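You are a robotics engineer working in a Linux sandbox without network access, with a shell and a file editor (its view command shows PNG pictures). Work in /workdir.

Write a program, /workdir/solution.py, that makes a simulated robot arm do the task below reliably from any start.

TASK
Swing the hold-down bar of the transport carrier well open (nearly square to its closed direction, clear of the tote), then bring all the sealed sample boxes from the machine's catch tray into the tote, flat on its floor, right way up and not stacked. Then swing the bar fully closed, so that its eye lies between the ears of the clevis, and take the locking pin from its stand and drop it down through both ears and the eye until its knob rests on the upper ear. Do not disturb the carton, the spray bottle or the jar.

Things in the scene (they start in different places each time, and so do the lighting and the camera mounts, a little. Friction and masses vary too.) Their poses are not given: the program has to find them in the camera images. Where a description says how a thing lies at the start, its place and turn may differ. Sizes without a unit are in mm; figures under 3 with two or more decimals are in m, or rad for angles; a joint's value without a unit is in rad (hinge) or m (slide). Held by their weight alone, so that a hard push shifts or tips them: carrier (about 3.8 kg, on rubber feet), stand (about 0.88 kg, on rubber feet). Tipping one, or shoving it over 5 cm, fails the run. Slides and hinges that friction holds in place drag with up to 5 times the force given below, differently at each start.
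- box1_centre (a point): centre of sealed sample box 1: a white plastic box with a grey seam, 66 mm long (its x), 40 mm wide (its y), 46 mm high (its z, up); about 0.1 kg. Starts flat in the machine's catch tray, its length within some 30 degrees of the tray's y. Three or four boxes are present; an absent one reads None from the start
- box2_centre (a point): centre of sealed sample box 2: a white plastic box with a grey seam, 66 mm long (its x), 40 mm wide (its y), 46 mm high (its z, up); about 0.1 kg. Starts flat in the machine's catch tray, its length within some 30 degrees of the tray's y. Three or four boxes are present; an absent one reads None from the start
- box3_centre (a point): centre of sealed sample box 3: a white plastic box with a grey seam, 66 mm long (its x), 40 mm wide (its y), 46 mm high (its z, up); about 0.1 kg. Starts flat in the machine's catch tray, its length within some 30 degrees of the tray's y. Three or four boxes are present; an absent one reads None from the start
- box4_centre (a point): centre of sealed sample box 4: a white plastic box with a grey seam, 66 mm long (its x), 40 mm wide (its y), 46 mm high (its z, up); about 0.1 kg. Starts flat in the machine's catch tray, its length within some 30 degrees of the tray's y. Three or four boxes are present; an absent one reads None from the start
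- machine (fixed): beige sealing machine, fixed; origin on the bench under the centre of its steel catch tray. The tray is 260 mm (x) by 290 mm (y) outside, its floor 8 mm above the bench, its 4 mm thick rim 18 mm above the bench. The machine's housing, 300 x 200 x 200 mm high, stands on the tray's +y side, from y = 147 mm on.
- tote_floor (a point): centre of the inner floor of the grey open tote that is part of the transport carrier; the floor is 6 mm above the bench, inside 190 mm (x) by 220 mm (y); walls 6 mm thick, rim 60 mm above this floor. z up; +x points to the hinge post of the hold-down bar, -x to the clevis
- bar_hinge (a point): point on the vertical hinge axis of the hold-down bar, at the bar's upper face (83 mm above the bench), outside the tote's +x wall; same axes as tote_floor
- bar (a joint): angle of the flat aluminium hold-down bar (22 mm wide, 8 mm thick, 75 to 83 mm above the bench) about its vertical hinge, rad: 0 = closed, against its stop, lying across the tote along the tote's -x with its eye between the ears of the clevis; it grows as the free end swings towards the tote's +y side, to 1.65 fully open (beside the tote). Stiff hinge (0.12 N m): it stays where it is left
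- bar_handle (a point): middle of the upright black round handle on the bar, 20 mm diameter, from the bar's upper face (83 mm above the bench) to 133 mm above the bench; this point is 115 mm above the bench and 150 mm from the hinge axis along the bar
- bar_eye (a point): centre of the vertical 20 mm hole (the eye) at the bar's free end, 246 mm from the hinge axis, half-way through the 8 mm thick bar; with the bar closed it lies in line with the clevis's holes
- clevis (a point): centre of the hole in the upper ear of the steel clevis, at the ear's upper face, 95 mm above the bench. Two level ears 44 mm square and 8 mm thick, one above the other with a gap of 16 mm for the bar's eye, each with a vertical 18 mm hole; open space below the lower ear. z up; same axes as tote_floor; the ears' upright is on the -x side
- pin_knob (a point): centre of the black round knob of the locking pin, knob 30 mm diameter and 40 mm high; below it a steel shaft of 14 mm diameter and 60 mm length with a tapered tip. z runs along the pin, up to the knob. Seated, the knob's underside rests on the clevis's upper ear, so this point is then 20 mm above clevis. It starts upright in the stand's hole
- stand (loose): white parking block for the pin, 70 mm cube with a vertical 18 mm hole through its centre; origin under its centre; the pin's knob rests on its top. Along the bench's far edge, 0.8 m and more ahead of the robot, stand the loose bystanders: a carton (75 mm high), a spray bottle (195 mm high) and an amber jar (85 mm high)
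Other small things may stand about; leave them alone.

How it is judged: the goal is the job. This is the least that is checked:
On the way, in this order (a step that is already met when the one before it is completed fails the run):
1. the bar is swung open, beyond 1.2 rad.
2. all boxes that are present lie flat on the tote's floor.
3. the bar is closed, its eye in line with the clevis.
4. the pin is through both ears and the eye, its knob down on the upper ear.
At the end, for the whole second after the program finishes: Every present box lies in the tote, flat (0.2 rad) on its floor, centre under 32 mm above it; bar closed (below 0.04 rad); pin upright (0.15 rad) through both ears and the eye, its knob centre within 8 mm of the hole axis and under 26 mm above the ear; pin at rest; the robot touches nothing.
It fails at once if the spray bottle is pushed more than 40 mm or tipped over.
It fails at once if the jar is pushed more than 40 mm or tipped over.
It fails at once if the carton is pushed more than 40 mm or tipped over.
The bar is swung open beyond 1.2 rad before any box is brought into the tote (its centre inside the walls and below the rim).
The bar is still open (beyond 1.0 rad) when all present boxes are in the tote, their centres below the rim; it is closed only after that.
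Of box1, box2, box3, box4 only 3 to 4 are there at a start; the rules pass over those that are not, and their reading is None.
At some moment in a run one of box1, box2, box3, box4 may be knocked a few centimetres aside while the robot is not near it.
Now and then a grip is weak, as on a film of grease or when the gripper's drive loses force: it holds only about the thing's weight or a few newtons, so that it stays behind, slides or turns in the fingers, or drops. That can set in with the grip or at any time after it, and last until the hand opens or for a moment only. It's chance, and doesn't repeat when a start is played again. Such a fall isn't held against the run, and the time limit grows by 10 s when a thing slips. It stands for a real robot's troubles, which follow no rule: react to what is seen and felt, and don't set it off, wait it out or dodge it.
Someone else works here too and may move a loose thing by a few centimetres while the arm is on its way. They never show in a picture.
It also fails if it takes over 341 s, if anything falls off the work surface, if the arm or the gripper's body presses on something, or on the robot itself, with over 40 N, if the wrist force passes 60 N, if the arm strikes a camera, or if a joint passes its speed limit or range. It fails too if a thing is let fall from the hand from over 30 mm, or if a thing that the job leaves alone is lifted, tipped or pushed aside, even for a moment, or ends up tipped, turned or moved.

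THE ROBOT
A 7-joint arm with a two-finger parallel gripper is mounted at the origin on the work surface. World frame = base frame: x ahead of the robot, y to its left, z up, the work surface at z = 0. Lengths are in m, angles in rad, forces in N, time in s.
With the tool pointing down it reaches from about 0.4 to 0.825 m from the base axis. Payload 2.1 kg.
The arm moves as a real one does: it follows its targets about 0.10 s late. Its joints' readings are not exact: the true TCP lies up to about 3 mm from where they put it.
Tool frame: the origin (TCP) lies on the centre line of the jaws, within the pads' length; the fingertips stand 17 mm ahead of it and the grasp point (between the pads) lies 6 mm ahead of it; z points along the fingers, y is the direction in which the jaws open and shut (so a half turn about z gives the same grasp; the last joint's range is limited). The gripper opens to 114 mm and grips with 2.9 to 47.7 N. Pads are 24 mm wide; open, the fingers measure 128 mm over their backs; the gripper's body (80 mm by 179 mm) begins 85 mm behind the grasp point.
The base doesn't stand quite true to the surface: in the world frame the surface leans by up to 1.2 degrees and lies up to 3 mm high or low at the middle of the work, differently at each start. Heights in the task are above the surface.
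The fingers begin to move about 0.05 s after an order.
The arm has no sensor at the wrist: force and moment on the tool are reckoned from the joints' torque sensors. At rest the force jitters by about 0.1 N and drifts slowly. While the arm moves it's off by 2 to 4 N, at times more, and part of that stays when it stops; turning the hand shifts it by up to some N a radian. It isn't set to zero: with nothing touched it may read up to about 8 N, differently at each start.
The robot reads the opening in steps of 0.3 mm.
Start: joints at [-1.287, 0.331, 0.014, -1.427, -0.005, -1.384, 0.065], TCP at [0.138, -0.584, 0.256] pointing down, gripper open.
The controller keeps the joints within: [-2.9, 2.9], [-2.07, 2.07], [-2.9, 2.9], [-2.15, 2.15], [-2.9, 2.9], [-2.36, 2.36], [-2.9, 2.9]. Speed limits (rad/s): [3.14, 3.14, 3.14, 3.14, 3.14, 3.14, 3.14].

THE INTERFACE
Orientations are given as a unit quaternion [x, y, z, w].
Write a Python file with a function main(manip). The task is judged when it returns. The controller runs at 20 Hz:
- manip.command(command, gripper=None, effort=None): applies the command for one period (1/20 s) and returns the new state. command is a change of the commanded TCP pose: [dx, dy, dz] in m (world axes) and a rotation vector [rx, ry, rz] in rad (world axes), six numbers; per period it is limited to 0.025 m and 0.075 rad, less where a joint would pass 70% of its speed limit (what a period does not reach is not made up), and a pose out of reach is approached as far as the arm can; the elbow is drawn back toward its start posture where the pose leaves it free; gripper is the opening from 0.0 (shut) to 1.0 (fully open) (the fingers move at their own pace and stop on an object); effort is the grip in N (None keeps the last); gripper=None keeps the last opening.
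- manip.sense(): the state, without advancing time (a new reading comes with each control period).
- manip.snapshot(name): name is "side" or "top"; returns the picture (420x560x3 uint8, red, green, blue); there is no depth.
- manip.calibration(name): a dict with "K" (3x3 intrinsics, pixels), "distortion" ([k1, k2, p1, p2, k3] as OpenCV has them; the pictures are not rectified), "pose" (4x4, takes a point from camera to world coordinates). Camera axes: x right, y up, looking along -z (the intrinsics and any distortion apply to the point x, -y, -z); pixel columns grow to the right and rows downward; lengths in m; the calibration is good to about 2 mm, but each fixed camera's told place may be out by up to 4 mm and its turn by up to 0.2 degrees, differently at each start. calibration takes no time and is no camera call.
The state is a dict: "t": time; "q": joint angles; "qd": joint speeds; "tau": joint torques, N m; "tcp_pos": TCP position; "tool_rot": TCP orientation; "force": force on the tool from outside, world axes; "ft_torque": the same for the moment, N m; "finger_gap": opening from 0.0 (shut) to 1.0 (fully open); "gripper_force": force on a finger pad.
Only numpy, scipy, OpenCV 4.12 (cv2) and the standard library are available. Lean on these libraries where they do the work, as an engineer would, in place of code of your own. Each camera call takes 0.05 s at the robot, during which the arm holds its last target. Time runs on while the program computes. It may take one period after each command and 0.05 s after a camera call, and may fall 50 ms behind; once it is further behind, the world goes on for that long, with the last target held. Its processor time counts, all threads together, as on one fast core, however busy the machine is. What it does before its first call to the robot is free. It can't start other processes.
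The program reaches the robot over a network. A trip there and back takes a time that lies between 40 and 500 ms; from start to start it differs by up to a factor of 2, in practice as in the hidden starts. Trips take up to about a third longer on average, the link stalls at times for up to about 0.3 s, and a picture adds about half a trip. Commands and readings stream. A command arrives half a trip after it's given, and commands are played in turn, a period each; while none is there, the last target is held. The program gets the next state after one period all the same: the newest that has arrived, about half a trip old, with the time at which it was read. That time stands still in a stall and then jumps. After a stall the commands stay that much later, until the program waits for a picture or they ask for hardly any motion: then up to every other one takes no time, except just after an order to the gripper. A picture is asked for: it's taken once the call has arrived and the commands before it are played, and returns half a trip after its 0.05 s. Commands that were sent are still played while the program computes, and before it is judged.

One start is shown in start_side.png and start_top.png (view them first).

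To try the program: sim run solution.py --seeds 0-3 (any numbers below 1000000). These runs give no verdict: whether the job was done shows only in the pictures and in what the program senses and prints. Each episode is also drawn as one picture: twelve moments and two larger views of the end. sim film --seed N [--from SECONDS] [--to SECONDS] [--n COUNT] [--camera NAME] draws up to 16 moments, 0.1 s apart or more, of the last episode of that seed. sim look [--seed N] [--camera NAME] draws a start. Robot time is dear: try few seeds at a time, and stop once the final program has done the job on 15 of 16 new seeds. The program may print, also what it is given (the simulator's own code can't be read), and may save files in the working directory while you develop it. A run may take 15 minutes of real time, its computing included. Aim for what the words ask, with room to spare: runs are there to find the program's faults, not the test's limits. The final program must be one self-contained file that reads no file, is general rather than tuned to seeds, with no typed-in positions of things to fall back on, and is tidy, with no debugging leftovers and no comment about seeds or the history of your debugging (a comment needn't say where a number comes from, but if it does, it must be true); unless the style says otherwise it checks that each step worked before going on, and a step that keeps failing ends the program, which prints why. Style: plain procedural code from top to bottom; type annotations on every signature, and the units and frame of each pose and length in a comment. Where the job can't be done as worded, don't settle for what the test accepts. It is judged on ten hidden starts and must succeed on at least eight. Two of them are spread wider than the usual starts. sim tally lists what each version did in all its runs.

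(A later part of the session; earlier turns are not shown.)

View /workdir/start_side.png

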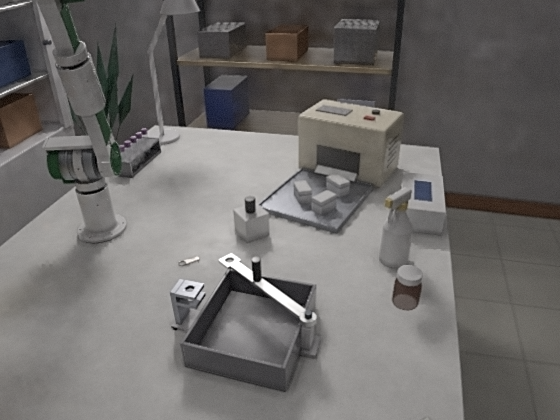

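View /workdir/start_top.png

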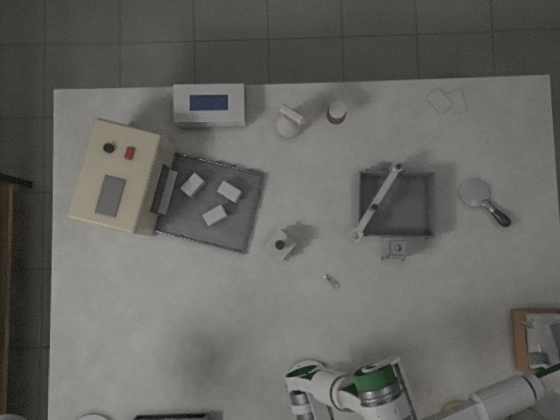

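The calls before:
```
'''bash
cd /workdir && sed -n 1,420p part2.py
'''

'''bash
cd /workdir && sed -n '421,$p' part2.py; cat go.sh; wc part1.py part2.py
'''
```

```text


# ---------------------------------------------------------------- the robot
# "robot" is a dict: "manip", the newest "state", the "cameras", "bench" (4x4, bench to world) and
# the commanded "hand" with its world-frame "position" (m) and "rotation".

PERIOD = 0.05  # s
FULL_OPENING, FINGERTIP = 0.114, 0.017  # m; the fingertips stand this far ahead of the TCP
PIN_SEEN = 0.55  # least score of a knob
TRAVEL_HEIGHT = 0.21  # m, TCP above the bench
LOOKOUT = np.array([0.26, -0.39, 0.22, -0.6, 0.0])  # hand that leaves both cameras a free view
WRIST_RANGE = 2.55  # rad, largest yaw of the hand from the arm's own heading
WRIST_BEHIND_TCP, SHOULDER_HEIGHT = 0.40, 0.28  # m
WRIST_REACH = (0.448, 0.86)  # m, least and greatest distance of the wrist from the shoulder
BODY = np.vstack([grid(np.linspace(-0.06, 0.025, 5), np.linspace(-0.09, 0.09, 10), [-0.079]),  # m, tool frame
                  grid([-0.06, -0.02, 0.025], np.linspace(-0.09, 0.09, 5), [-0.115, -0.15, -0.19]),
                  grid([-0.04, 0.04], [-0.04, 0.04], [-0.23, -0.28])])


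class TaskFailed(Exception):
    """A step kept failing."""


def report(robot: dict, message: str) -> None:
    """Print a line of progress."""
    print(f"[{robot['state']['t']:5.1f} s] {message}")


def hand_rotation(hands: Array) -> Rotation:
    """Rotation from the tool frame to the bench frame."""
    return Rotation.from_euler("ZYX", np.stack([hands[..., 3], -hands[..., 4], np.full(hands.shape[:-1], np.pi)], -1))


def hand_points(hands: Array, points: Array) -> Array:
    """Bench-frame places (hands, n, 3) of points (m, tool frame)."""
    return hands[:, None, :3] + np.einsum("hij,pj->hpi", hand_rotation(hands).as_matrix(), points)


def hand_clearance(hands: Array, opening: float, solids: Array) -> Array:
    """Room (m) between solids and the gripper at each of hands, its jaws at an opening (m)."""
    sides = np.outer([-1, 1], [opening / 2, opening / 2 + 0.008]).ravel()
    fingers = grid([-0.012, -0.004, 0.004, 0.012], sides, [FINGERTIP, -0.015, -0.05])
    return np.minimum(clearance(hand_points(hands, fingers), solids), clearance(hand_points(hands, BODY), solids) - 0.004)


def reachable(hands: Array) -> Array:
    """Those of hands that the arm can take, with their yaws wrapped about the arm's heading."""
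    heading = np.arctan2(hands[:, 1], hands[:, 0])
    turn = (hands[:, 3] - heading + np.pi) % (2 * np.pi) - np.pi
    wrist = hand_points(hands, np.array([[0, 0, -WRIST_BEHIND_TCP]]))[:, 0] - [0, 0, SHOULDER_HEIGHT]
    near, far = (np.linalg.norm(wrist + [0, 0, lift], axis=1) for lift in (0, TRAVEL_HEIGHT))
    good = (np.abs(turn) < WRIST_RANGE - np.abs(hands[:, 4])) & (near > WRIST_REACH[0]) & (far < WRIST_REACH[1])
    return np.column_stack([hands[:, :3], heading + turn, hands[:, 4]])[good]


def tcp(robot: dict) -> Array:
    """Measured position of the TCP (m, bench frame)."""
    return (np.linalg.inv(robot["bench"]) @ np.append(robot["state"]["tcp_pos"], 1))[:3]


def gap(robot: dict) -> float:
    """Measured opening of the jaws, m."""
    return robot["state"]["finger_gap"] * FULL_OPENING


def adopt_measured_pose(robot: dict) -> None:
    """Take the pose of the arm, which must be free and at rest, to be the commanded one."""
    robot["state"] = robot["manip"].sense()
    robot["position"] = np.array(robot["state"]["tcp_pos"])
    robot["rotation"] = Rotation.from_quat(robot["state"]["tool_rot"])
    heading = robot["bench"][:3, :3].T @ robot["rotation"].apply([1, 0, 0])
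    robot["hand"] = np.array([*tcp(robot), np.arctan2(heading[1], heading[0]), np.arcsin(heading[2])])


def step(robot: dict, hand: Array, opening: float | None = None, effort: float | None = None) -> None:
    """Command a hand, and perhaps an opening (m) and a grip (N), for one period."""
    position = (robot["bench"] @ np.append(hand[:3], 1))[:3]
    rotation = Rotation.from_matrix(robot["bench"][:3, :3]) * hand_rotation(hand)
    change = [*(position - robot["position"]), *(rotation * robot["rotation"].inv()).as_rotvec()]
    gripper = None if opening is None else float(np.clip(opening / FULL_OPENING, 0, 1))
    state = robot["manip"].command(change, gripper=gripper, effort=effort)
    robot.update(state=state, hand=np.array(hand), position=position, rotation=rotation)


def wait(robot: dict, seconds: float) -> None:
    """Hold still until the readings have advanced by seconds."""
    end = robot["state"]["t"] + seconds
    while robot["state"]["t"] < end:
        step(robot, robot["hand"])


def come_to_rest(robot: dict) -> None:
    """Hold still until the arm has stopped, for two seconds at most."""
    wait(robot, 0.3)
    for _ in range(12):
        before = tcp(robot)
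        wait(robot, 0.14)
        if np.linalg.norm(tcp(robot) - before) < 0.0004:
            return


def settle(robot: dict) -> None:
    """Let the arm, which must touch nothing, stop, and make up what its commands fell short by."""
    come_to_rest(robot)
    hand = robot["hand"]
    adopt_measured_pose(robot)
    if np.linalg.norm(robot["hand"][:3] - hand[:3]) > 0.015:
        raise TaskFailed("the arm cannot reach where it has to go")
    step(robot, hand)


def ramp(duration: float) -> Array:
    """Shares of a move, one per period, that takes duration (s) at full speed and starts and ends softly."""
    speeds = np.convolve(np.ones(max(int(np.ceil(duration / PERIOD)), 1)), np.hanning(9)[1:-1])
    return np.cumsum(speeds) / speeds.sum()


def move(robot: dict, goal: Array, speed: float = 0.35, while_true: Callable[[], bool] = lambda: True) -> bool:
    """Swing the hand round the base to goal at speed (m/s). Stops, with False, when while_true fails."""
    start, end = (np.array([np.hypot(*hand[:2]), np.arctan2(hand[1], hand[0]), *hand[2:]]) for hand in (robot["hand"], goal))
    change = end - start
    length = np.linalg.norm(change[:3] * [1, max(start[0], end[0]), 1])
    duration = max(length / speed, abs(change[3]) / 1.2, abs(change[3] - change[1]) / 1.8, abs(change[4]) / 0.6)
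    for share in ramp(duration) if duration > 0.02 else [1.0]:
        radius, heading, *rest = start + share * change
        step(robot, np.array([radius * np.cos(heading), radius * np.sin(heading), *rest]))
        if not while_true():
            return False
    return True


def at_height(hand: Array, height: float) -> Array:
    """The same hand with its TCP at a height (m above the bench)."""
    return np.array([*hand[:2], height, *hand[3:]])


def way_over(start: Array, goal: Array, height: float) -> list:
    """Hands that lead from start up to a height (m), across with the fingers straight down, and to goal."""
    up, over = at_height(start, height), at_height(goal, height)
    return [up, up * [1, 1, 1, 1, 0], over * [1, 1, 1, 1, 0], over, goal]


def travel(robot: dict, goal: Array, opening: float | None = None) -> None:
    """Move the hand up, over everything and down to goal, taking on an opening (m) once it is up."""
    up, *onward = way_over(robot["hand"], goal, max(TRAVEL_HEIGHT, robot["hand"][2], goal[2]))
    move(robot, up, 0.25)
    step(robot, up, opening)
    for hand in onward:
        move(robot, hand, 0.35 if hand[2] == robot["hand"][2] else 0.25)


def holding(robot: dict, width: float) -> bool:
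    """Whether a thing of this width (m) is still between the jaws."""
    return gap(robot) > width - 0.006


def carry(robot: dict, goal: Array, height: float, width: float) -> bool:
    """Take a held thing of a width (m) to goal by way of a height (m); False as soon as it is lost."""
    return all(move(robot, hand, 0.35 if hand[2] == robot["hand"][2] else 0.18, lambda: holding(robot, width))
               for hand in way_over(robot["hand"], goal, height))


def lower(robot: dict, height: float, speed: float, limit: float, empty: bool = False) -> bool:
    """Feel the way down to a height (m) at speed (m/s); True if stopped early by limit (N).

    The target never leads the arm by more than a little, which bounds the force whatever the link
    does. With an empty hand, any force on a finger counts as contact too.
    """
    wait(robot, 0.25)
    unloaded = robot["state"]["force"][2]
    deadline = robot["state"]["t"] + 3.0 + 2 * (robot["hand"][2] - height) / speed
    while tcp(robot)[2] > height + 0.0007:
        state = robot["state"]
        if state["force"][2] - unloaded > limit or (empty and state["gripper_force"] > 1.0) or state["t"] > deadline:
            step(robot, at_height(robot["hand"], tcp(robot)[2]))
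            return True
        lowest = max(height, tcp(robot)[2] - 0.003 - 0.25 * speed, robot["hand"][2] - speed * PERIOD)
        step(robot, at_height(robot["hand"], min(lowest, robot["hand"][2])))
    return False


def set_jaws(robot: dict, opening: float, effort: float) -> float:
    """Move the jaws towards an opening (m) with a grip (N) until they stop; returns their gap (m)."""
    step(robot, robot["hand"], opening, effort)
    wait(robot, 0.4)
    for _ in range(12):
        before = gap(robot)
        if abs(before - opening) < 0.001:
            break
        wait(robot, 0.12)
        if abs(gap(robot) - before) < 0.0004:
            break
    return gap(robot)


def take_views(robot: dict, names: tuple = ("top", "side"), frames: int = 2) -> dict:
    """Views by camera name, each averaged over some frames."""
    views = {name: make_view(robot["cameras"][name], [robot["manip"].snapshot(name) for _ in range(frames)])
             for name in names}
    step(robot, robot["hand"])
    return views


def look(robot: dict, scene: dict) -> None:
    """Move out of the way, take new views, and bring the carrier, bar and knob in scene up to date."""
    travel(robot, LOOKOUT)
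    views = scene["views"] = take_views(robot)
    carrier, score = refine(views, CARRIER, scene["carrier"], 0.002, 0.01)
    if score < 0.8 * scene["carrier_score"]:
        carrier, score = refine(views, CARRIER, find_carrier(views), 0.002, 0.01)
    if np.abs((carrier - scene["carrier"]) * [1, 1, 0.13]).max() > 0.002:
        report(robot, "the carrier has moved")
        scene.update(carrier=carrier, carrier_score=score)
    scene["bar"] = find_bar(views, scene["carrier"])
    nearby = np.arange(-0.08, 0.08, 0.005)
    knob, scene["knob_score"] = find_knob(views, scene["knob"] + grid(nearby, nearby))
    if scene["knob_score"] > PIN_SEEN:
        scene["knob"] = knob


def still_there(robot: dict, scene: dict, models: dict, pose: Array) -> bool:
    """Whether the side camera shows a thing at pose about as well as it did at the last look.

    A pose that has raised the alarm before and was then confirmed by a look is not doubted again:
    there the hand or its shadow is in the way.
    """
    if any(np.linalg.norm(pose[:2] - place) < 0.005 for place in scene["alarms"]):
        return True
    before = match({"side": scene["views"]["side"]}, models, pose[None])[0]
    now = match(take_views(robot, ("side",), 1), models, pose[None])[0]
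    print("   still %.2f %.2f" % (before, now)) #DBG
    if now > 0.62 * before:
        return True
    scene["alarms"].append(pose[:2])
    return False


def hover(robot: dict, scene: dict, hand: Array, top: float, opening: float, models: dict, pose: Array) -> bool:
    """Bring the jaws, at an opening (m), to just above hand and a thing at pose with its top at a height (m).

    False if the thing has been moved since the last look.
    """
    travel(robot, at_height(hand, top + FINGERTIP + 0.045), opening)
    if not still_there(robot, scene, models, pose):
        report(robot, "what the hand came for is no longer where it was seen")
        return False
    settle(robot)
    move(robot, at_height(hand, top + FINGERTIP + 0.013 + 0.012 * abs(hand[4])), 0.12)
    return True


def reach_down(robot: dict, hand: Array) -> bool:
    """Lower the empty hand to hand; False if a finger meets something."""
    if lower(robot, hand[2], 0.025, 7.0, empty=True):
        report(robot, "a finger met something on the way down")
        return False
    return True


def grip(robot: dict, width: float, opening: float, effort: float) -> tuple[bool, float]:
    """Grip a thing of a width (m) with an effort (N), or else go back to an opening (m).

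    Returns whether it is held, and the gap (m) that the jaws closed to.
    """
    for _ in range(2):
        closed = set_jaws(robot, 0.0, effort)
        force, fits = robot["state"]["gripper_force"], abs(closed - width) < 0.004
        print("   grip", closed, force, np.round((tcp(robot) - robot["hand"][:3]) * 1e3, 1)) #DBG
        if fits and force > 0.7 * effort:
            return True, closed
        report(robot, f"no good grip: {force:.0f} N at {closed * 1000:.0f} mm")
        set_jaws(robot, opening, effort)
        if not fits:
            break
    return False, closed


# ---------------------------------------------------------------- the bar

BAR_OPEN = (1.52, 1.57)  # rad, least and greatest angle to open it to
EYE_ARM, EYE_LIMIT = 0.246, 0.73  # m, from hinge to eye; bench x beyond which the eye nears the bystanders
HANDLE_HEIGHT = 0.112 + FINGERTIP  # m, TCP above the bench
CAGE = HANDLE_WIDTH + 0.003  # m, opening in which the handle is free to turn and to slide


def hand_on_handle(carrier: Array, angle: float) -> Array:
    """Hand whose jaws stand before and behind the handle at a hinge angle (rad)."""
    return np.array([*handle_place(carrier, angle), HANDLE_HEIGHT, carrier[2] - angle, 0.0])


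def open_angle(carrier: Array) -> float:
    """Angle (rad) to open the bar to: square, or a little less if that keeps it from the bystanders."""
    hinge = bar_pose(carrier, 0.0)
    return float(np.clip(np.pi / 2 + carrier[2] + (EYE_LIMIT - hinge[0]) / EYE_ARM, *BAR_OPEN))


def push_to_stop(robot: dict, carrier: Array, angle: float) -> None:
    """Push the caged handle slowly on from angle (rad) until the bar is felt to meet its closed stop."""
    drags = []
    while angle > -0.07:
        drags.append(robot["state"]["gripper_force"])
        if angle < 0.03 and drags[-1] > np.median(drags) + 4.0:
            break
        angle -= 0.003
        step(robot, hand_on_handle(carrier, angle))
    print("   stop at", angle, np.round(drags[::3], 1)) #DBG


def swing_bar(robot: dict, scene: dict, closing: bool) -> None:
    """Cage the handle between the jaws and lead the bar round, open or against its closed stop."""
    carrier, start = scene["carrier"], scene["bar"]
    hand = hand_on_handle(carrier, start)
    if not (hover(robot, scene, hand, HANDLE_TOP, HANDLE_WIDTH + 0.03, CARRIER, carrier) and reach_down(robot, hand)):
        return
    set_jaws(robot, CAGE, 20.0)
    end = min(start, 0.09) if closing else open_angle(carrier)
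    for share in ramp(abs(end - start) / 0.55):
        step(robot, hand_on_handle(carrier, start + share * (end - start)))
        if robot["state"]["gripper_force"] > 15.0:
            report(robot, "the bar is blocked")
            break
    else:
        come_to_rest(robot)
        if closing:
            push_to_stop(robot, carrier, end)
    set_jaws(robot, HANDLE_WIDTH + 0.025, 20.0)


def bring_bar(robot: dict, scene: dict, closing: bool) -> None:
    """Swing the bar until the cameras show it closed, or well open."""
    for _ in range(4):
        swing_bar(robot, scene, closing)
        look(robot, scene)
        report(robot, f"the bar stands at {scene['bar']:.2f} rad")
        if (scene["bar"] < 0.025) if closing else (scene["bar"] > BAR_OPEN[0] - 0.06):
            return
    raise TaskFailed(f"the bar would not {'close' if closing else 'open'}")


# ---------------------------------------------------------------- from the cameras to the arm

EAR_HALF = 0.022  # m, from the clevis's hole to the free sides of its ears


def touch_clevis(robot: dict, scene: dict) -> Array | None:
    """Offset (x, y in m, carrier frame) of the clevis as felt from the clevis as seen, or None.

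    With the hand off centre, the jaws close gently until one finger rests on the ears' +y side,
    and after a quarter turn on their +x side.
    """
    carrier, height, opening = scene["carrier"], 0.081 + FINGERTIP, 0.104
    hands = [np.array([*transform(carrier, np.array(place)), height, carrier[2] + yaw, 0.0])
             for place, yaw in (((CLEVIS_X, -0.012), 0.0), ((CLEVIS_X - 0.018, 0.0), -np.pi / 2))]
    if not (hover(robot, scene, hands[0], CLEVIS_TOP, opening, CARRIER, carrier) and reach_down(robot, hands[0])):
        return None
    offset = np.zeros(2)
    for hand, axis in zip(hands, (1, 0)):
        move(robot, hand, 0.1)
        set_jaws(robot, 0.0, 3.0)
        offset[axis] = to_local(carrier, tcp(robot))[axis] + gap(robot) / 2 - EAR_HALF - (CLEVIS_X, 0)[axis]
        print("   touch", gap(robot), robot["state"]["gripper_force"], tcp(robot) - hand[:3]) #DBG
        set_jaws(robot, opening, 3.0)
    return offset if np.abs(offset).max() < 0.012 else None


def align_with_clevis(robot: dict, scene: dict) -> None:
    """Shift the bench frame so that the arm reaches the clevis exactly where the cameras see it."""
    for _ in range(3):
        offset = touch_clevis(robot, scene)
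        if offset is not None:
            shift = transform(scene["carrier"] * [0, 0, 1], offset)
            robot["bench"] = robot["bench"] @ rigid(np.array([*shift, 0, 0, 0, 0]))
            robot["hand"][:2] -= shift
            report(robot, f"felt the clevis {np.round(offset * 1000, 1)} mm from where it was seen")
            return
        look(robot, scene)
    raise TaskFailed("the clevis could not be felt where it was seen")


# ---------------------------------------------------------------- the boxes

# A "grasp" is a dict: the "box", the "hand", the "width" held and the "opening" on the way down (m),
# the "roll" (rad, change of pitch that rights the box, or 0), the "room" it leaves (m) and a "merit".

BOX_GRIP = 20.0  # N
GRASP_DEPTH = 0.009  # m, TCP under the top of a held box
CARRY_HEIGHT = 0.19  # m, TCP above the bench
ROLL = 1.2  # rad; turned this far, a box that is let go settles on its next face
LEAST_ROOM = -0.003  # m; the room is reckoned with margins, and the way down is felt
SURE, DOUBTFUL = 0.62, 0.43  # scores of boxes


def near_any(box: dict, places: list) -> bool:
    """Whether the box lies at one of the places (x, y in m, bench frame)."""
    return any(np.linalg.norm(box["pose"][:2] - place) < 0.01 for place in places)


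def clear_of(places: Array, solids: Array) -> Array:
    """Those of places (x, y in m, bench frame) where solids leave room for the centre of a box."""
    return places[clearance(np.pad(places, ((0, 0), (0, 1)))[:, None], solids) > 0.012]


def boxes_in(scene: dict, places: Array, floor: float, walls: Array) -> list:
    """Possible boxes at places (x, y in m, bench frame) on a floor (m).

    After a fall, those that are not known to be upright are examined for how they rest.
    """
    boxes = find_boxes(scene, places, floor, walls, ["upright"])
    if scene["fallen"]:
        boxes = [box for box in boxes if box["score"] > DOUBTFUL and near_any(box, scene["upright"])]
        solids = np.vstack([walls, box_solids(boxes)])
        boxes += find_boxes(scene, clear_of(places, solids), floor, solids, SIZE)
    print("   found", [(round(float(b["score"]), 2), b["rest"][-4:]) for b in boxes]) #DBG
    return [box for box in boxes if not near_any(box, scene["phantoms"])]


def boxes_in_tote(scene: dict) -> list:
    """The boxes that lie in the tote, whichever way up."""
    carrier = scene["carrier"]
    boxes = boxes_in(scene, places_within(carrier, 0.078, 0.093), TOTE_FLOOR, carrier_solids(carrier, np.pi / 2))
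```

```text
    return [box for box in boxes if box["score"] > SURE]


def find_strays(scene: dict, known: list) -> list:
    """Boxes outside the tote and besides those known, where the earlier views showed none; best first."""
    solids = np.vstack([machine_solids(scene["machine"])[:2], stand_solids(scene["knob"]), box_solids(known),
                        solids_at(scene["carrier"], [(0, 0, 0.202, 0.232, TOTE_RIM), (CLEVIS_X, 0, 0.07, 0.044, CLEVIS_TOP)])])
    strays = []
    for box in find_boxes(scene, clear_of(changed_places(scene), solids), 0.0, solids, SIZE):
        now, earlier = (match(scene[key], box_models(box["rest"], 0.0), box["pose"][None])[0] for key in ("views", "earlier_views"))
        print("   stray", np.round(box["pose"], 3), box["rest"], round(now, 2), round(earlier, 2)) #DBG
        if now > max(0.38, earlier + 0.2) and not near_any(box, scene["phantoms"]):
            strays.append((2 * now - earlier, box))
    return [box for _, box in sorted(strays, key=lambda stray: -stray[0])]


def take_stock(scene: dict) -> tuple[list, list, list]:
    """From the newest views: the boxes stowed in the tote, those still to move, and doubtful ones."""
    machine, tote = scene["machine"], boxes_in_tote(scene)
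    tray = boxes_in(scene, places_within(machine, 0.11, 0.125), TRAY_FLOOR, machine_solids(machine))
    stowed = [box for box in tote if box["rest"] == "upright"]
    loose = [box for box in tote if box["rest"] != "upright"] + [box for box in tray if box["score"] > SURE]
    faint = [box for box in tray if box["score"] <= SURE]
    likely = sum(box["score"] > DOUBTFUL for box in faint)
    if not scene["fallen"]:
        scene["box_count"] = int(np.clip(len(stowed) + len(loose), scene["box_count"], 4))
    missing = scene["box_count"] - len(stowed) - len(loose)
    if missing > 0 and (scene["fallen"] or not likely):
        loose += find_strays(scene, loose)[:missing]
    seen = len(stowed) + len(loose)
    doubtful = sorted(faint, key=lambda box: -box["score"])[:max(likely, scene["box_count"] - seen)] if seen < 4 else []
    if missing <= 0 and all(box["rest"] == "upright" for box in loose):
        scene.update(fallen=False, upright=[box["pose"][:2] for box in stowed + loose + doubtful])
    return stowed, loose, doubtful


def plan_grasp(box: dict, solids: Array) -> dict:
    """The best grasp of the box among solids: roomy, central, upright, and righting it if it is tipped."""
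    size, pose = SIZE[box["rest"]], box["pose"]
    kinds = [(quarter, np.linspace(-0.45, 0.45, 7), 0.0) for quarter in range(4)]
    if box["rest"] != "upright":
        kinds += [(0, [-ROLL / 2], ROLL), (2, [ROLL / 2], -ROLL)]
    plans = [{"box": box, "room": -np.inf, "merit": -np.inf}]
    for quarter, pitches, roll in kinds:
        yaw, width = pose[2] + quarter * np.pi / 2, size[1 - quarter % 2]
        slides, tilts = grid(np.linspace(-1, 1, 5) * (0.27 * size[quarter % 2] - 0.006), pitches).T
        hands = reachable(np.column_stack(np.broadcast_arrays(
            pose[0] + slides * np.cos(yaw), pose[1] + slides * np.sin(yaw), box["floor"] + size[2] - GRASP_DEPTH, yaw, tilts)))
        for slack in (0.013, 0.009, 0.006) if len(hands) else ():
            room = np.minimum(hand_clearance(hands, width + 2 * slack, solids), slack)
            merit = (room - 0.25 * np.linalg.norm(hands[:, :2] - pose[:2], axis=1) - 0.012 * np.abs(hands[:, 4])
                     - 0.08 * width - 0.0003 * np.abs(hands[:, 3]) + 0.03 * (roll != 0) * (room > 0.004))
            best = merit.argmax()
            plans.append({"box": box, "hand": hands[best], "width": width, "opening": width + 2 * slack,
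                          "roll": roll, "room": room[best], "merit": merit[best]})
    return max(plans, key=lambda plan: plan["merit"])


def plan_release(grasp: dict, scene: dict, others: list) -> Array:
    """Hand that sets the held box down: in a quarter of the tote, or in the tray if it was tipped."""
    box, hand = grasp["box"], grasp["hand"]
    size = SIZE[box["rest"]]
    if box["rest"] == "upright":
        frame, floor = scene["carrier"], TOTE_FLOOR
        spots = grid(np.arange(-8, 9) * 0.0084, np.arange(-9, 10) * 0.0087, np.arange(4) * np.pi / 2)
    else:
        frame, floor = scene["machine"], TRAY_FLOOR
        spots = grid(np.arange(-4, 5) * 0.02, np.arange(-5, 3) * 0.02, np.arange(8) * np.pi / 4)
    shell = transform(box["pose"], np.vstack([outline(size, box["floor"] + height, 8) for height in (0, size[2])]))
    held = hand_rotation(hand).inv().apply(shell - hand[:3])  # m, tool frame
    poses = compose(frame, spots)
    hands = np.column_stack(np.broadcast_arrays(0.0, 0.0, 0.0, poses[:, 2], hand[4] + grasp["roll"]))
    offsets = hand_points(hands, held)
    hands[:, :2], hands[:, 2] = poses[:, :2] - offsets[..., :2].mean(1), floor - offsets[..., 2].min(1)
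    hands = reachable(hands)
    solids, shells = np.vstack([fixtures(scene), box_solids(others)]), hand_points(hands, held)
    room = np.minimum(hand_clearance(hands, grasp["width"] + 0.012, solids), clearance(shells, solids))
    centres = to_local(frame, shells.mean(1))
    if box["rest"] == "upright":
        merit = np.minimum(room, 0.018) - 0.2 * np.abs(np.abs(centres) - [0.042, 0.052]).sum(1)
    else:
        merit = np.minimum(room, 0.03) - 0.05 * np.linalg.norm(centres - [0, -0.05], axis=1)
        if not grasp["roll"]:  # leave it where a grasp that rights it has room
            yaws = hands[:, 3] - hand[3] + box["pose"][2]
            merit += 0.01 * np.cos(yaws - frame[2] + np.pi / 2)
    merit = np.where(room > 0.002, merit - 0.001 * np.abs(hands[:, 3] - hand[3]), -np.inf)
    if not np.isfinite(merit).any():
        raise TaskFailed("there is no room to set the box down")
    best = merit.argmax(); print("   release", np.round(centres[best], 3), np.round(hands[best], 3), room[best]) #DBG
    return hands[merit.argmax()]


def pick_box(robot: dict, scene: dict, grasp: dict) -> bool:
    """Close the jaws on a box; True if it is held. Misses, and boxes that are not there, are remembered."""
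    box, hand = grasp["box"], grasp["hand"]
    top, models = box["floor"] + SIZE[box["rest"]][2], box_models(box["rest"], box["floor"])
    if not hover(robot, scene, hand, top, grasp["opening"], models, box["pose"]):
        return False
    if reach_down(robot, hand):
        held, closed = grip(robot, grasp["width"], grasp["opening"], BOX_GRIP)
        if held:
            return True
        if closed < 0.01:
            scene["phantoms"].append(box["pose"][:2])
            return False
    scene["misses"].append(box["pose"])
    return False


def put_box(robot: dict, scene: dict, grasp: dict, hand: Array) -> bool:
    """Carry the held box to hand, set it down by feel and let go; False if it is still held."""
    width = grasp["width"]
    if carry(robot, at_height(hand, hand[2] + 0.085), CARRY_HEIGHT, width):
        if not still_there(robot, scene, CARRIER, scene["carrier"]):
            return False
        settle(robot)
        if not lower(robot, hand[2] + 0.012, 0.033, 6.0):
            lower(robot, hand[2] - 0.014, 0.012, 4.5)
    print("   set down at", (tcp(robot)[2] - hand[2]) * 1e3, gap(robot)) #DBG
    short = tcp(robot)[2] - hand[2]
    if not holding(robot, width):
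        report(robot, "the box slipped out of the jaws")
        scene["fallen"] = True
        return True
    if short > 0.028:
        report(robot, "the box met something above the floor")
        return False
    if short > 0.009 or grasp["box"]["rest"] != "upright":
        scene["fallen"] = True
    else:
        scene["upright"].append(hand[:2])
    set_jaws(robot, width + 0.012, BOX_GRIP)
    move(robot, at_height(hand, hand[2] + 0.05), 0.12)
    return True


def move_box(robot: dict, scene: dict, grasp: dict, stowed: list, others: list) -> None:
    """Try to move one box; if the place for it turns out to be taken, look again for another."""
    release = plan_release(grasp, scene, stowed + others)
    if not pick_box(robot, scene, grasp):
        return
    scene["box_count"] = max(scene["box_count"], len(stowed) + 1)
    scene["upright"] = [place for place in scene["upright"] if not near_any(grasp["box"], [place])]
    for _ in range(3):
        if put_box(robot, scene, grasp, release):
            return
        look(robot, scene)
        release = plan_release(grasp, scene, boxes_in_tote(scene) + others)
    raise TaskFailed("a box could not be set down")


def load_boxes(robot: dict, scene: dict) -> None:
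    """Move boxes until all lie upright in the tote. A doubtful one is checked by closing the jaws on it."""
    scene["earlier_views"] = scene["views"]
    for _ in range(14):
        stowed, loose, doubtful = take_stock(scene)
        report(robot, f"boxes: {len(stowed)} stowed, {len(loose)} to move, {len(doubtful)} doubtful")
        if len(stowed) >= 4 or not loose + doubtful:
            if len(stowed) < scene["box_count"]:
                raise TaskFailed("a box cannot be found")
            return
        plans = []
        for box in loose or doubtful[:1]:
            others = [other for other in loose + doubtful if other is not box]
            grasp = plan_grasp(box, np.vstack([fixtures(scene), box_solids(stowed + others)]))
            trust = 0.02 * box["score"] - 0.006 * misses_at(scene, box["pose"])
            plans.append((grasp["room"] > LEAST_ROOM, grasp["merit"] + trust, grasp, others))
        possible, _, grasp, others = max(plans, key=lambda plan: plan[:2])
        print("   grasp", grasp["box"]["rest"], np.round(grasp["hand"], 3), grasp["width"], grasp["opening"], round(grasp["room"], 4), grasp["roll"]) #DBG
        if possible:
            move_box(robot, scene, grasp, stowed, others)
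            look(robot, scene)
        elif loose:
            raise TaskFailed("the gripper cannot get at any of the remaining boxes")
        else:
            scene["phantoms"].append(grasp["box"]["pose"][:2])
    raise TaskFailed("the boxes could not all be stowed")


# ---------------------------------------------------------------- the pin
# A "hold" is a dict: the "neck" (centre of the knob's underside; m, tool frame) and the "pitch" (rad)
# of the hand at which the held pin is upright.

PIN_GRIP = 25.0  # N
PIN_OPENING = KNOB_WIDTH + 0.028  # m
SLANT = np.pi / 4  # rad; a lying pin gripped at this pitch is upright at the opposite pitch


def pick_standing_pin(robot: dict, scene: dict) -> dict | None:
    """Draw the pin out of its stand; returns the hold, or None if that did not work."""
    neck = np.array([*scene["knob"], STAND_TOP])
    hands = reachable(np.array([[*neck + [0, 0, 0.01 + FINGERTIP], 0.0, pitch] for pitch in (0.0, -0.15, -0.3)]))
    if not len(hands):
        raise TaskFailed("the pin stands out of reach")
    hand = hands[0]
    seen = facing_side_camera(scene["views"], scene["knob"])
    if not (hover(robot, scene, hand, KNOB_TOP, PIN_OPENING, KNOB, seen) and reach_down(robot, hand)):
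        return None
    set_jaws(robot, 0.0, 4.0)
    if not grip(robot, KNOB_WIDTH, PIN_OPENING, PIN_GRIP)[0]:
        return None
    if not move(robot, at_height(hand, hand[2] + SHAFT_LENGTH), 0.06, lambda: holding(robot, KNOB_WIDTH)):
        report(robot, "the pin slipped out of the jaws")
        return None
    return {"neck": hand_rotation(hand).inv().apply(neck - hand[:3]), "pitch": hand[4]}


def lying_pin_models(views: dict, pose: Array) -> dict:
    """Models, by camera, of a pin that lies near pose: origin under its knob's centre, tip towards +x."""
    models = {}
    for name, view in views.items():
        ray = np.append(to_local(pose, view["pose"][:3, 3]), view["pose"][2, 3])
        flank = np.cross(ray, [1, 0, 0])
        flank *= 0.007 / np.linalg.norm(flank)
        models[name] = np.vstack([line((0.028, 0, 0.018) + side, (0.07, 0, 0.018) + side, 0, 3) for side in (flank, -flank)])
    return dict(models, top=np.vstack([models["top"], LYING_KNOB["top"]]))


def find_lying_pin(scene: dict) -> Array:
    """Pose of a fallen pin: a new dark patch like its knob, and new edges like its shaft."""
    views, earlier = scene["views"], scene["earlier_views"]
    knob = grid([-0.012, 0, 0.012], [-0.007, 0.007], [0.02])  # m, pin frame
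    for pose, score in search(views, LYING_KNOB, LYING_KNOB, at_all_yaws(changed_places(scene)), 20, 0.08):
        darkening = (brightness_at(earlier["top"], pose, knob) - brightness_at(views["top"], pose, knob)).mean()
        if score > 0.5 and darkening > 0.3:
            fits = []
            for turn in grid([0, np.pi], np.linspace(-0.45, 0.45, 7)).sum(1):
                models = lying_pin_models(views, pose + [0, 0, turn])
                fit, score = refine(views, models, pose + [0, 0, turn], 0.001, 0.03)
                fits.append((score - 0.5 * match(earlier, models, fit[None])[0], fit))
            print("   lying", np.round(pose, 3), [(round(float(a), 2), round(float(b[2]), 2)) for a, b in sorted(fits, key=lambda f: -f[0])[:4]]) #DBG
            pose = max(fits, key=lambda fit: fit[0])[1]
            return refine({"top": views["top"]}, lying_pin_models(views, pose), pose, 0.001, 0.03)[0]
    raise TaskFailed("the pin has fallen and cannot be found")


def hands_for_lying_pin(pose: Array, pitches: tuple, solids: Array, room: float) -> Array:
    """Hands that can grip the knob of a pin lying at pose with room (m), in the order of pitches (rad)."""
    hands = reachable(np.array([[*transform(pose, np.array([along, 0.0])), 0.026, pose[2] + turn, pitch * np.cos(turn)]
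                                for pitch in pitches for along in (-0.006, 0.004, 0.013) for turn in (0, np.pi)]))
    return hands[hand_clearance(hands, PIN_OPENING, solids) > room] if len(hands) else hands


def lay_pin_in_tray(robot: dict, scene: dict, pose: Array) -> None:
    """Lay the held pin, which lay at pose, in the empty tray where a slanted grip has most leeway."""
    def leeway(goal: Array) -> float:
        turn = goal[3] - hand[3]
        return sum(len(hands_for_lying_pin(np.array([*goal[:2], pose[2] + turn + error]), (SLANT,), solids, 0.004))
                   for error in (-0.2, 0, 0.2)) - 0.1 * abs(turn)

    hand, solids = robot["hand"], fixtures(scene)
    spots = compose(scene["machine"], grid([-0.04, 0.04], [-0.05, 0.0], np.arange(12) * np.pi / 6))
    goal = max(reachable(np.array([[x, y, 0.06, yaw, hand[4]] for x, y, yaw in spots])), key=leeway)
    print("   lay", goal, leeway(goal)) #DBG
    if carry(robot, goal, CARRY_HEIGHT, KNOB_WIDTH):
        settle(robot)
        lower(robot, 0.015, 0.015, 4.5)
    set_jaws(robot, PIN_OPENING, PIN_GRIP)


def pick_lying_pin(robot: dict, scene: dict) -> dict | None:
    """Grip a fallen pin's knob with the hand aslant and return the hold, or None if that did not work.

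    Where there is no room for that, the pin is only moved to the tray, where there is.
    """
    pose = find_lying_pin(scene)
    hands = hands_for_lying_pin(pose, (SLANT, 0.0, -0.25, 0.25), np.vstack([fixtures(scene), box_solids(boxes_in_tote(scene))]), 0.003)
    if not len(hands):
        raise TaskFailed("the pin has fallen where the hand cannot get at it")
    hand = hands[0]
    print("   lying grasp", np.round(hand, 3)) #DBG
    travel(robot, at_height(hand, 0.1), PIN_OPENING)
    settle(robot)
    if not lower(robot, 0.045, 0.025, 6.0, empty=True):
        lower(robot, 0.005, 0.012, 5.0, empty=True)
    floor = tcp(robot)[2] - FINGERTIP * np.cos(hand[4]) - 0.012 * np.sin(abs(hand[4]))  # m, under the fingertips
    print("   floor", floor) #DBG
    hand = at_height(hand, tcp(robot)[2] + 0.003)
    move(robot, hand, 0.05)
    if floor > 0.018 or not grip(robot, KNOB_WIDTH, PIN_OPENING, PIN_GRIP)[0]:
        return None
    if abs(hand[4]) < SLANT:
        lay_pin_in_tray(robot, scene, pose)
        return None
    neck = transform(pose, np.array([0.02, 0.0, floor + KNOB_WIDTH / 2]))
    return {"neck": hand_rotation(hand).inv().apply(neck - hand[:3]), "pitch": -hand[4]}


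def plan_seat(scene: dict, hold: dict) -> Array:
    """Hand at which the held pin's knob rests on the clevis."""
    hands = np.column_stack(np.broadcast_arrays(0.0, 0.0, 0.0, np.arange(12) * np.pi / 6, hold["pitch"]))
    hole = transform(scene["carrier"], np.array([CLEVIS_X, 0.0, CLEVIS_TOP]))
    hands[:, :3] = hole - hand_points(hands, hold["neck"][None])[:, 0]
    hands = reachable(hands)
    room = np.minimum(hand_clearance(hands, PIN_OPENING, fixtures(scene)), 0.005)
    return hands[(room - 0.0005 * np.abs(hands[:, 3])).argmax()]


def insert_pin(robot: dict, scene: dict, hold: dict) -> None:
    """Feel the held pin into the clevis until its knob rests, and let go; returns early if it is lost."""
    ring = [radius * np.array([np.cos(turn), np.sin(turn), 0]) for radius in (0.005, 0.009)  # m, turned with the hand
            for turn in np.radians([0, 180, 60, 240, 120, 300])]
    hover = SHAFT_LENGTH + 0.022  # m, above the seat
    seat = plan_seat(scene, hold)
    height = seat[2] + hover if robot["hand"][2] > STAND_TOP + SHAFT_LENGTH else 0.24
    held = carry(robot, at_height(seat, seat[2] + hover), height, KNOB_WIDTH)
    if held and not still_there(robot, scene, CARRIER, scene["carrier"]):
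        look(robot, scene)
        seat = plan_seat(scene, hold)
        held = carry(robot, at_height(seat, seat[2] + hover), LOOKOUT[2], KNOB_WIDTH)
    for offset in [np.zeros(3)] + ring if held else []:
        move(robot, seat + [*transform(np.array([0, 0, seat[3]]), offset + [0, 0, hover]), 0, 0], 0.08)
        settle(robot)
        lower(robot, seat[2] - 0.009, 0.018, 8.0)
        short = tcp(robot)[2] - seat[2]
        print("   lateral", np.round((tcp(robot) - seat[:3]) * 1e3, 1)) #DBG
        if not holding(robot, KNOB_WIDTH):
            break
        if short < 0.025:
            set_jaws(robot, PIN_OPENING, PIN_GRIP)
            move(robot, at_height(robot["hand"], robot["hand"][2] + 0.04), 0.1)
            return
        report(robot, f"the pin stopped {short * 1000:.0f} mm above its seat")
        move(robot, at_height(robot["hand"], seat[2] + hover), 0.08)
    if holding(robot, KNOB_WIDTH):
        raise TaskFailed("the pin would not go into the clevis")
    report(robot, "the pin slipped out of the jaws")


def pin_rise(scene: dict) -> float | None:
    """Height (m) at which the cameras show the knob above the clevis's upper ear, or None."""
    pose = facing_side_camera(scene["views"], transform(scene["carrier"], np.array([CLEVIS_X, 0.0])))
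    rises = np.arange(0, 0.05, 0.004)
    scores = [refine(scene["views"], dark_post(KNOB_WIDTH, CLEVIS_TOP + rise, CLEVIS_TOP + rise + 0.04), pose, 0.001, 0.0)[1]
              for rise in rises]
    print("   seated", np.round(scores, 2), scene["knob_score"]) #DBG
    return float(rises[np.argmax(scores)]) if max(scores) > PIN_SEEN else None


def lock_bar(robot: dict, scene: dict) -> None:
    """Fetch and insert the pin until the cameras show its knob down on the clevis."""
    scene["earlier_views"] = scene["views"]
    for _ in range(6):
        hold = pick_standing_pin(robot, scene) if scene["knob_score"] > PIN_SEEN else pick_lying_pin(robot, scene)
        if hold is not None:
            insert_pin(robot, scene, hold)
        look(robot, scene)
        rise = pin_rise(scene)
        if rise is not None and rise > 0.005:
            raise TaskFailed(f"the pin is stuck {rise * 1000:.0f} mm above its seat")
        if rise is not None:
            return
    raise TaskFailed("the pin could not be seated")


# ---------------------------------------------------------------- the job

def start(manip: Any) -> tuple[dict, dict]:
    """Survey the bench; returns the robot and the scene, whose poses are in the bench frame."""
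    robot = {"manip": manip, "bench": np.eye(4), "cameras": {}}
    for name in ("top", "side"):
        told = manip.calibration(name)
        robot["cameras"][name] = {"K": np.array(told["K"]), "distortion": np.array(told["distortion"]),
                                  "pose": np.array(told["pose"]) @ np.diag([1, -1, -1, 1])}
    adopt_measured_pose(robot)
    views = take_views(robot, frames=3)
    robot["cameras"], robot["bench"], carrier, machine = survey(views)
    views = {name: dict(view, pose=robot["cameras"][name]["pose"]) for name, view in views.items()}
    knob, knob_score = find_knob(views, workspace(0.005, [0.0]))
    scene = {"views": views, "machine": machine, "carrier": carrier,
             "carrier_score": match(views, CARRIER, carrier[None])[0], "bar": find_bar(views, carrier),
             "knob": knob, "knob_score": knob_score, "box_count": 3, "fallen": False, "upright": [], "phantoms": [], "misses": [], "alarms": []}
    if min(scene["carrier_score"], match(views, MACHINE, machine[None])[0], knob_score) < 0.4:
        raise TaskFailed("the carrier, the machine and the pin were not all found")
    adopt_measured_pose(robot)
    return robot, scene


def main(manip: Any) -> None:
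    """Do the job, or print why it had to be given up."""
    cv2.setNumThreads(1)
    try:
        robot, scene = start(manip)
        bring_bar(robot, scene, closing=False)
        align_with_clevis(robot, scene)
        load_boxes(robot, scene)
        bring_bar(robot, scene, closing=True)
        lock_bar(robot, scene)
        report(robot, "done")
    except TaskFailed as failure:
        print(f"Gave up: {failure}.")
cat part1.py part2.py wrap.py > devrun.py; cat part1.py part2.py > lib.py
cat part1.py part2.py | grep -v '#DBG' > solution.py
sim run devrun.py --seeds $1 > run.log; cat run.log; cat run.log >> all.log
python3 - <<'F'
import re,os
for s,h in re.findall(r'seed (\d+):.*?HASH (\w+)',open('run.log').read(),re.S):
    if os.path.exists(f'data/r_{h}.pkl'): os.rename(f'data/r_{h}.pkl',f'data/r{int(s):03d}.pkl')
F
  495  3389 25948 part1.py
  811  5163 41057 part2.py
 1306  8552 67005 total
```

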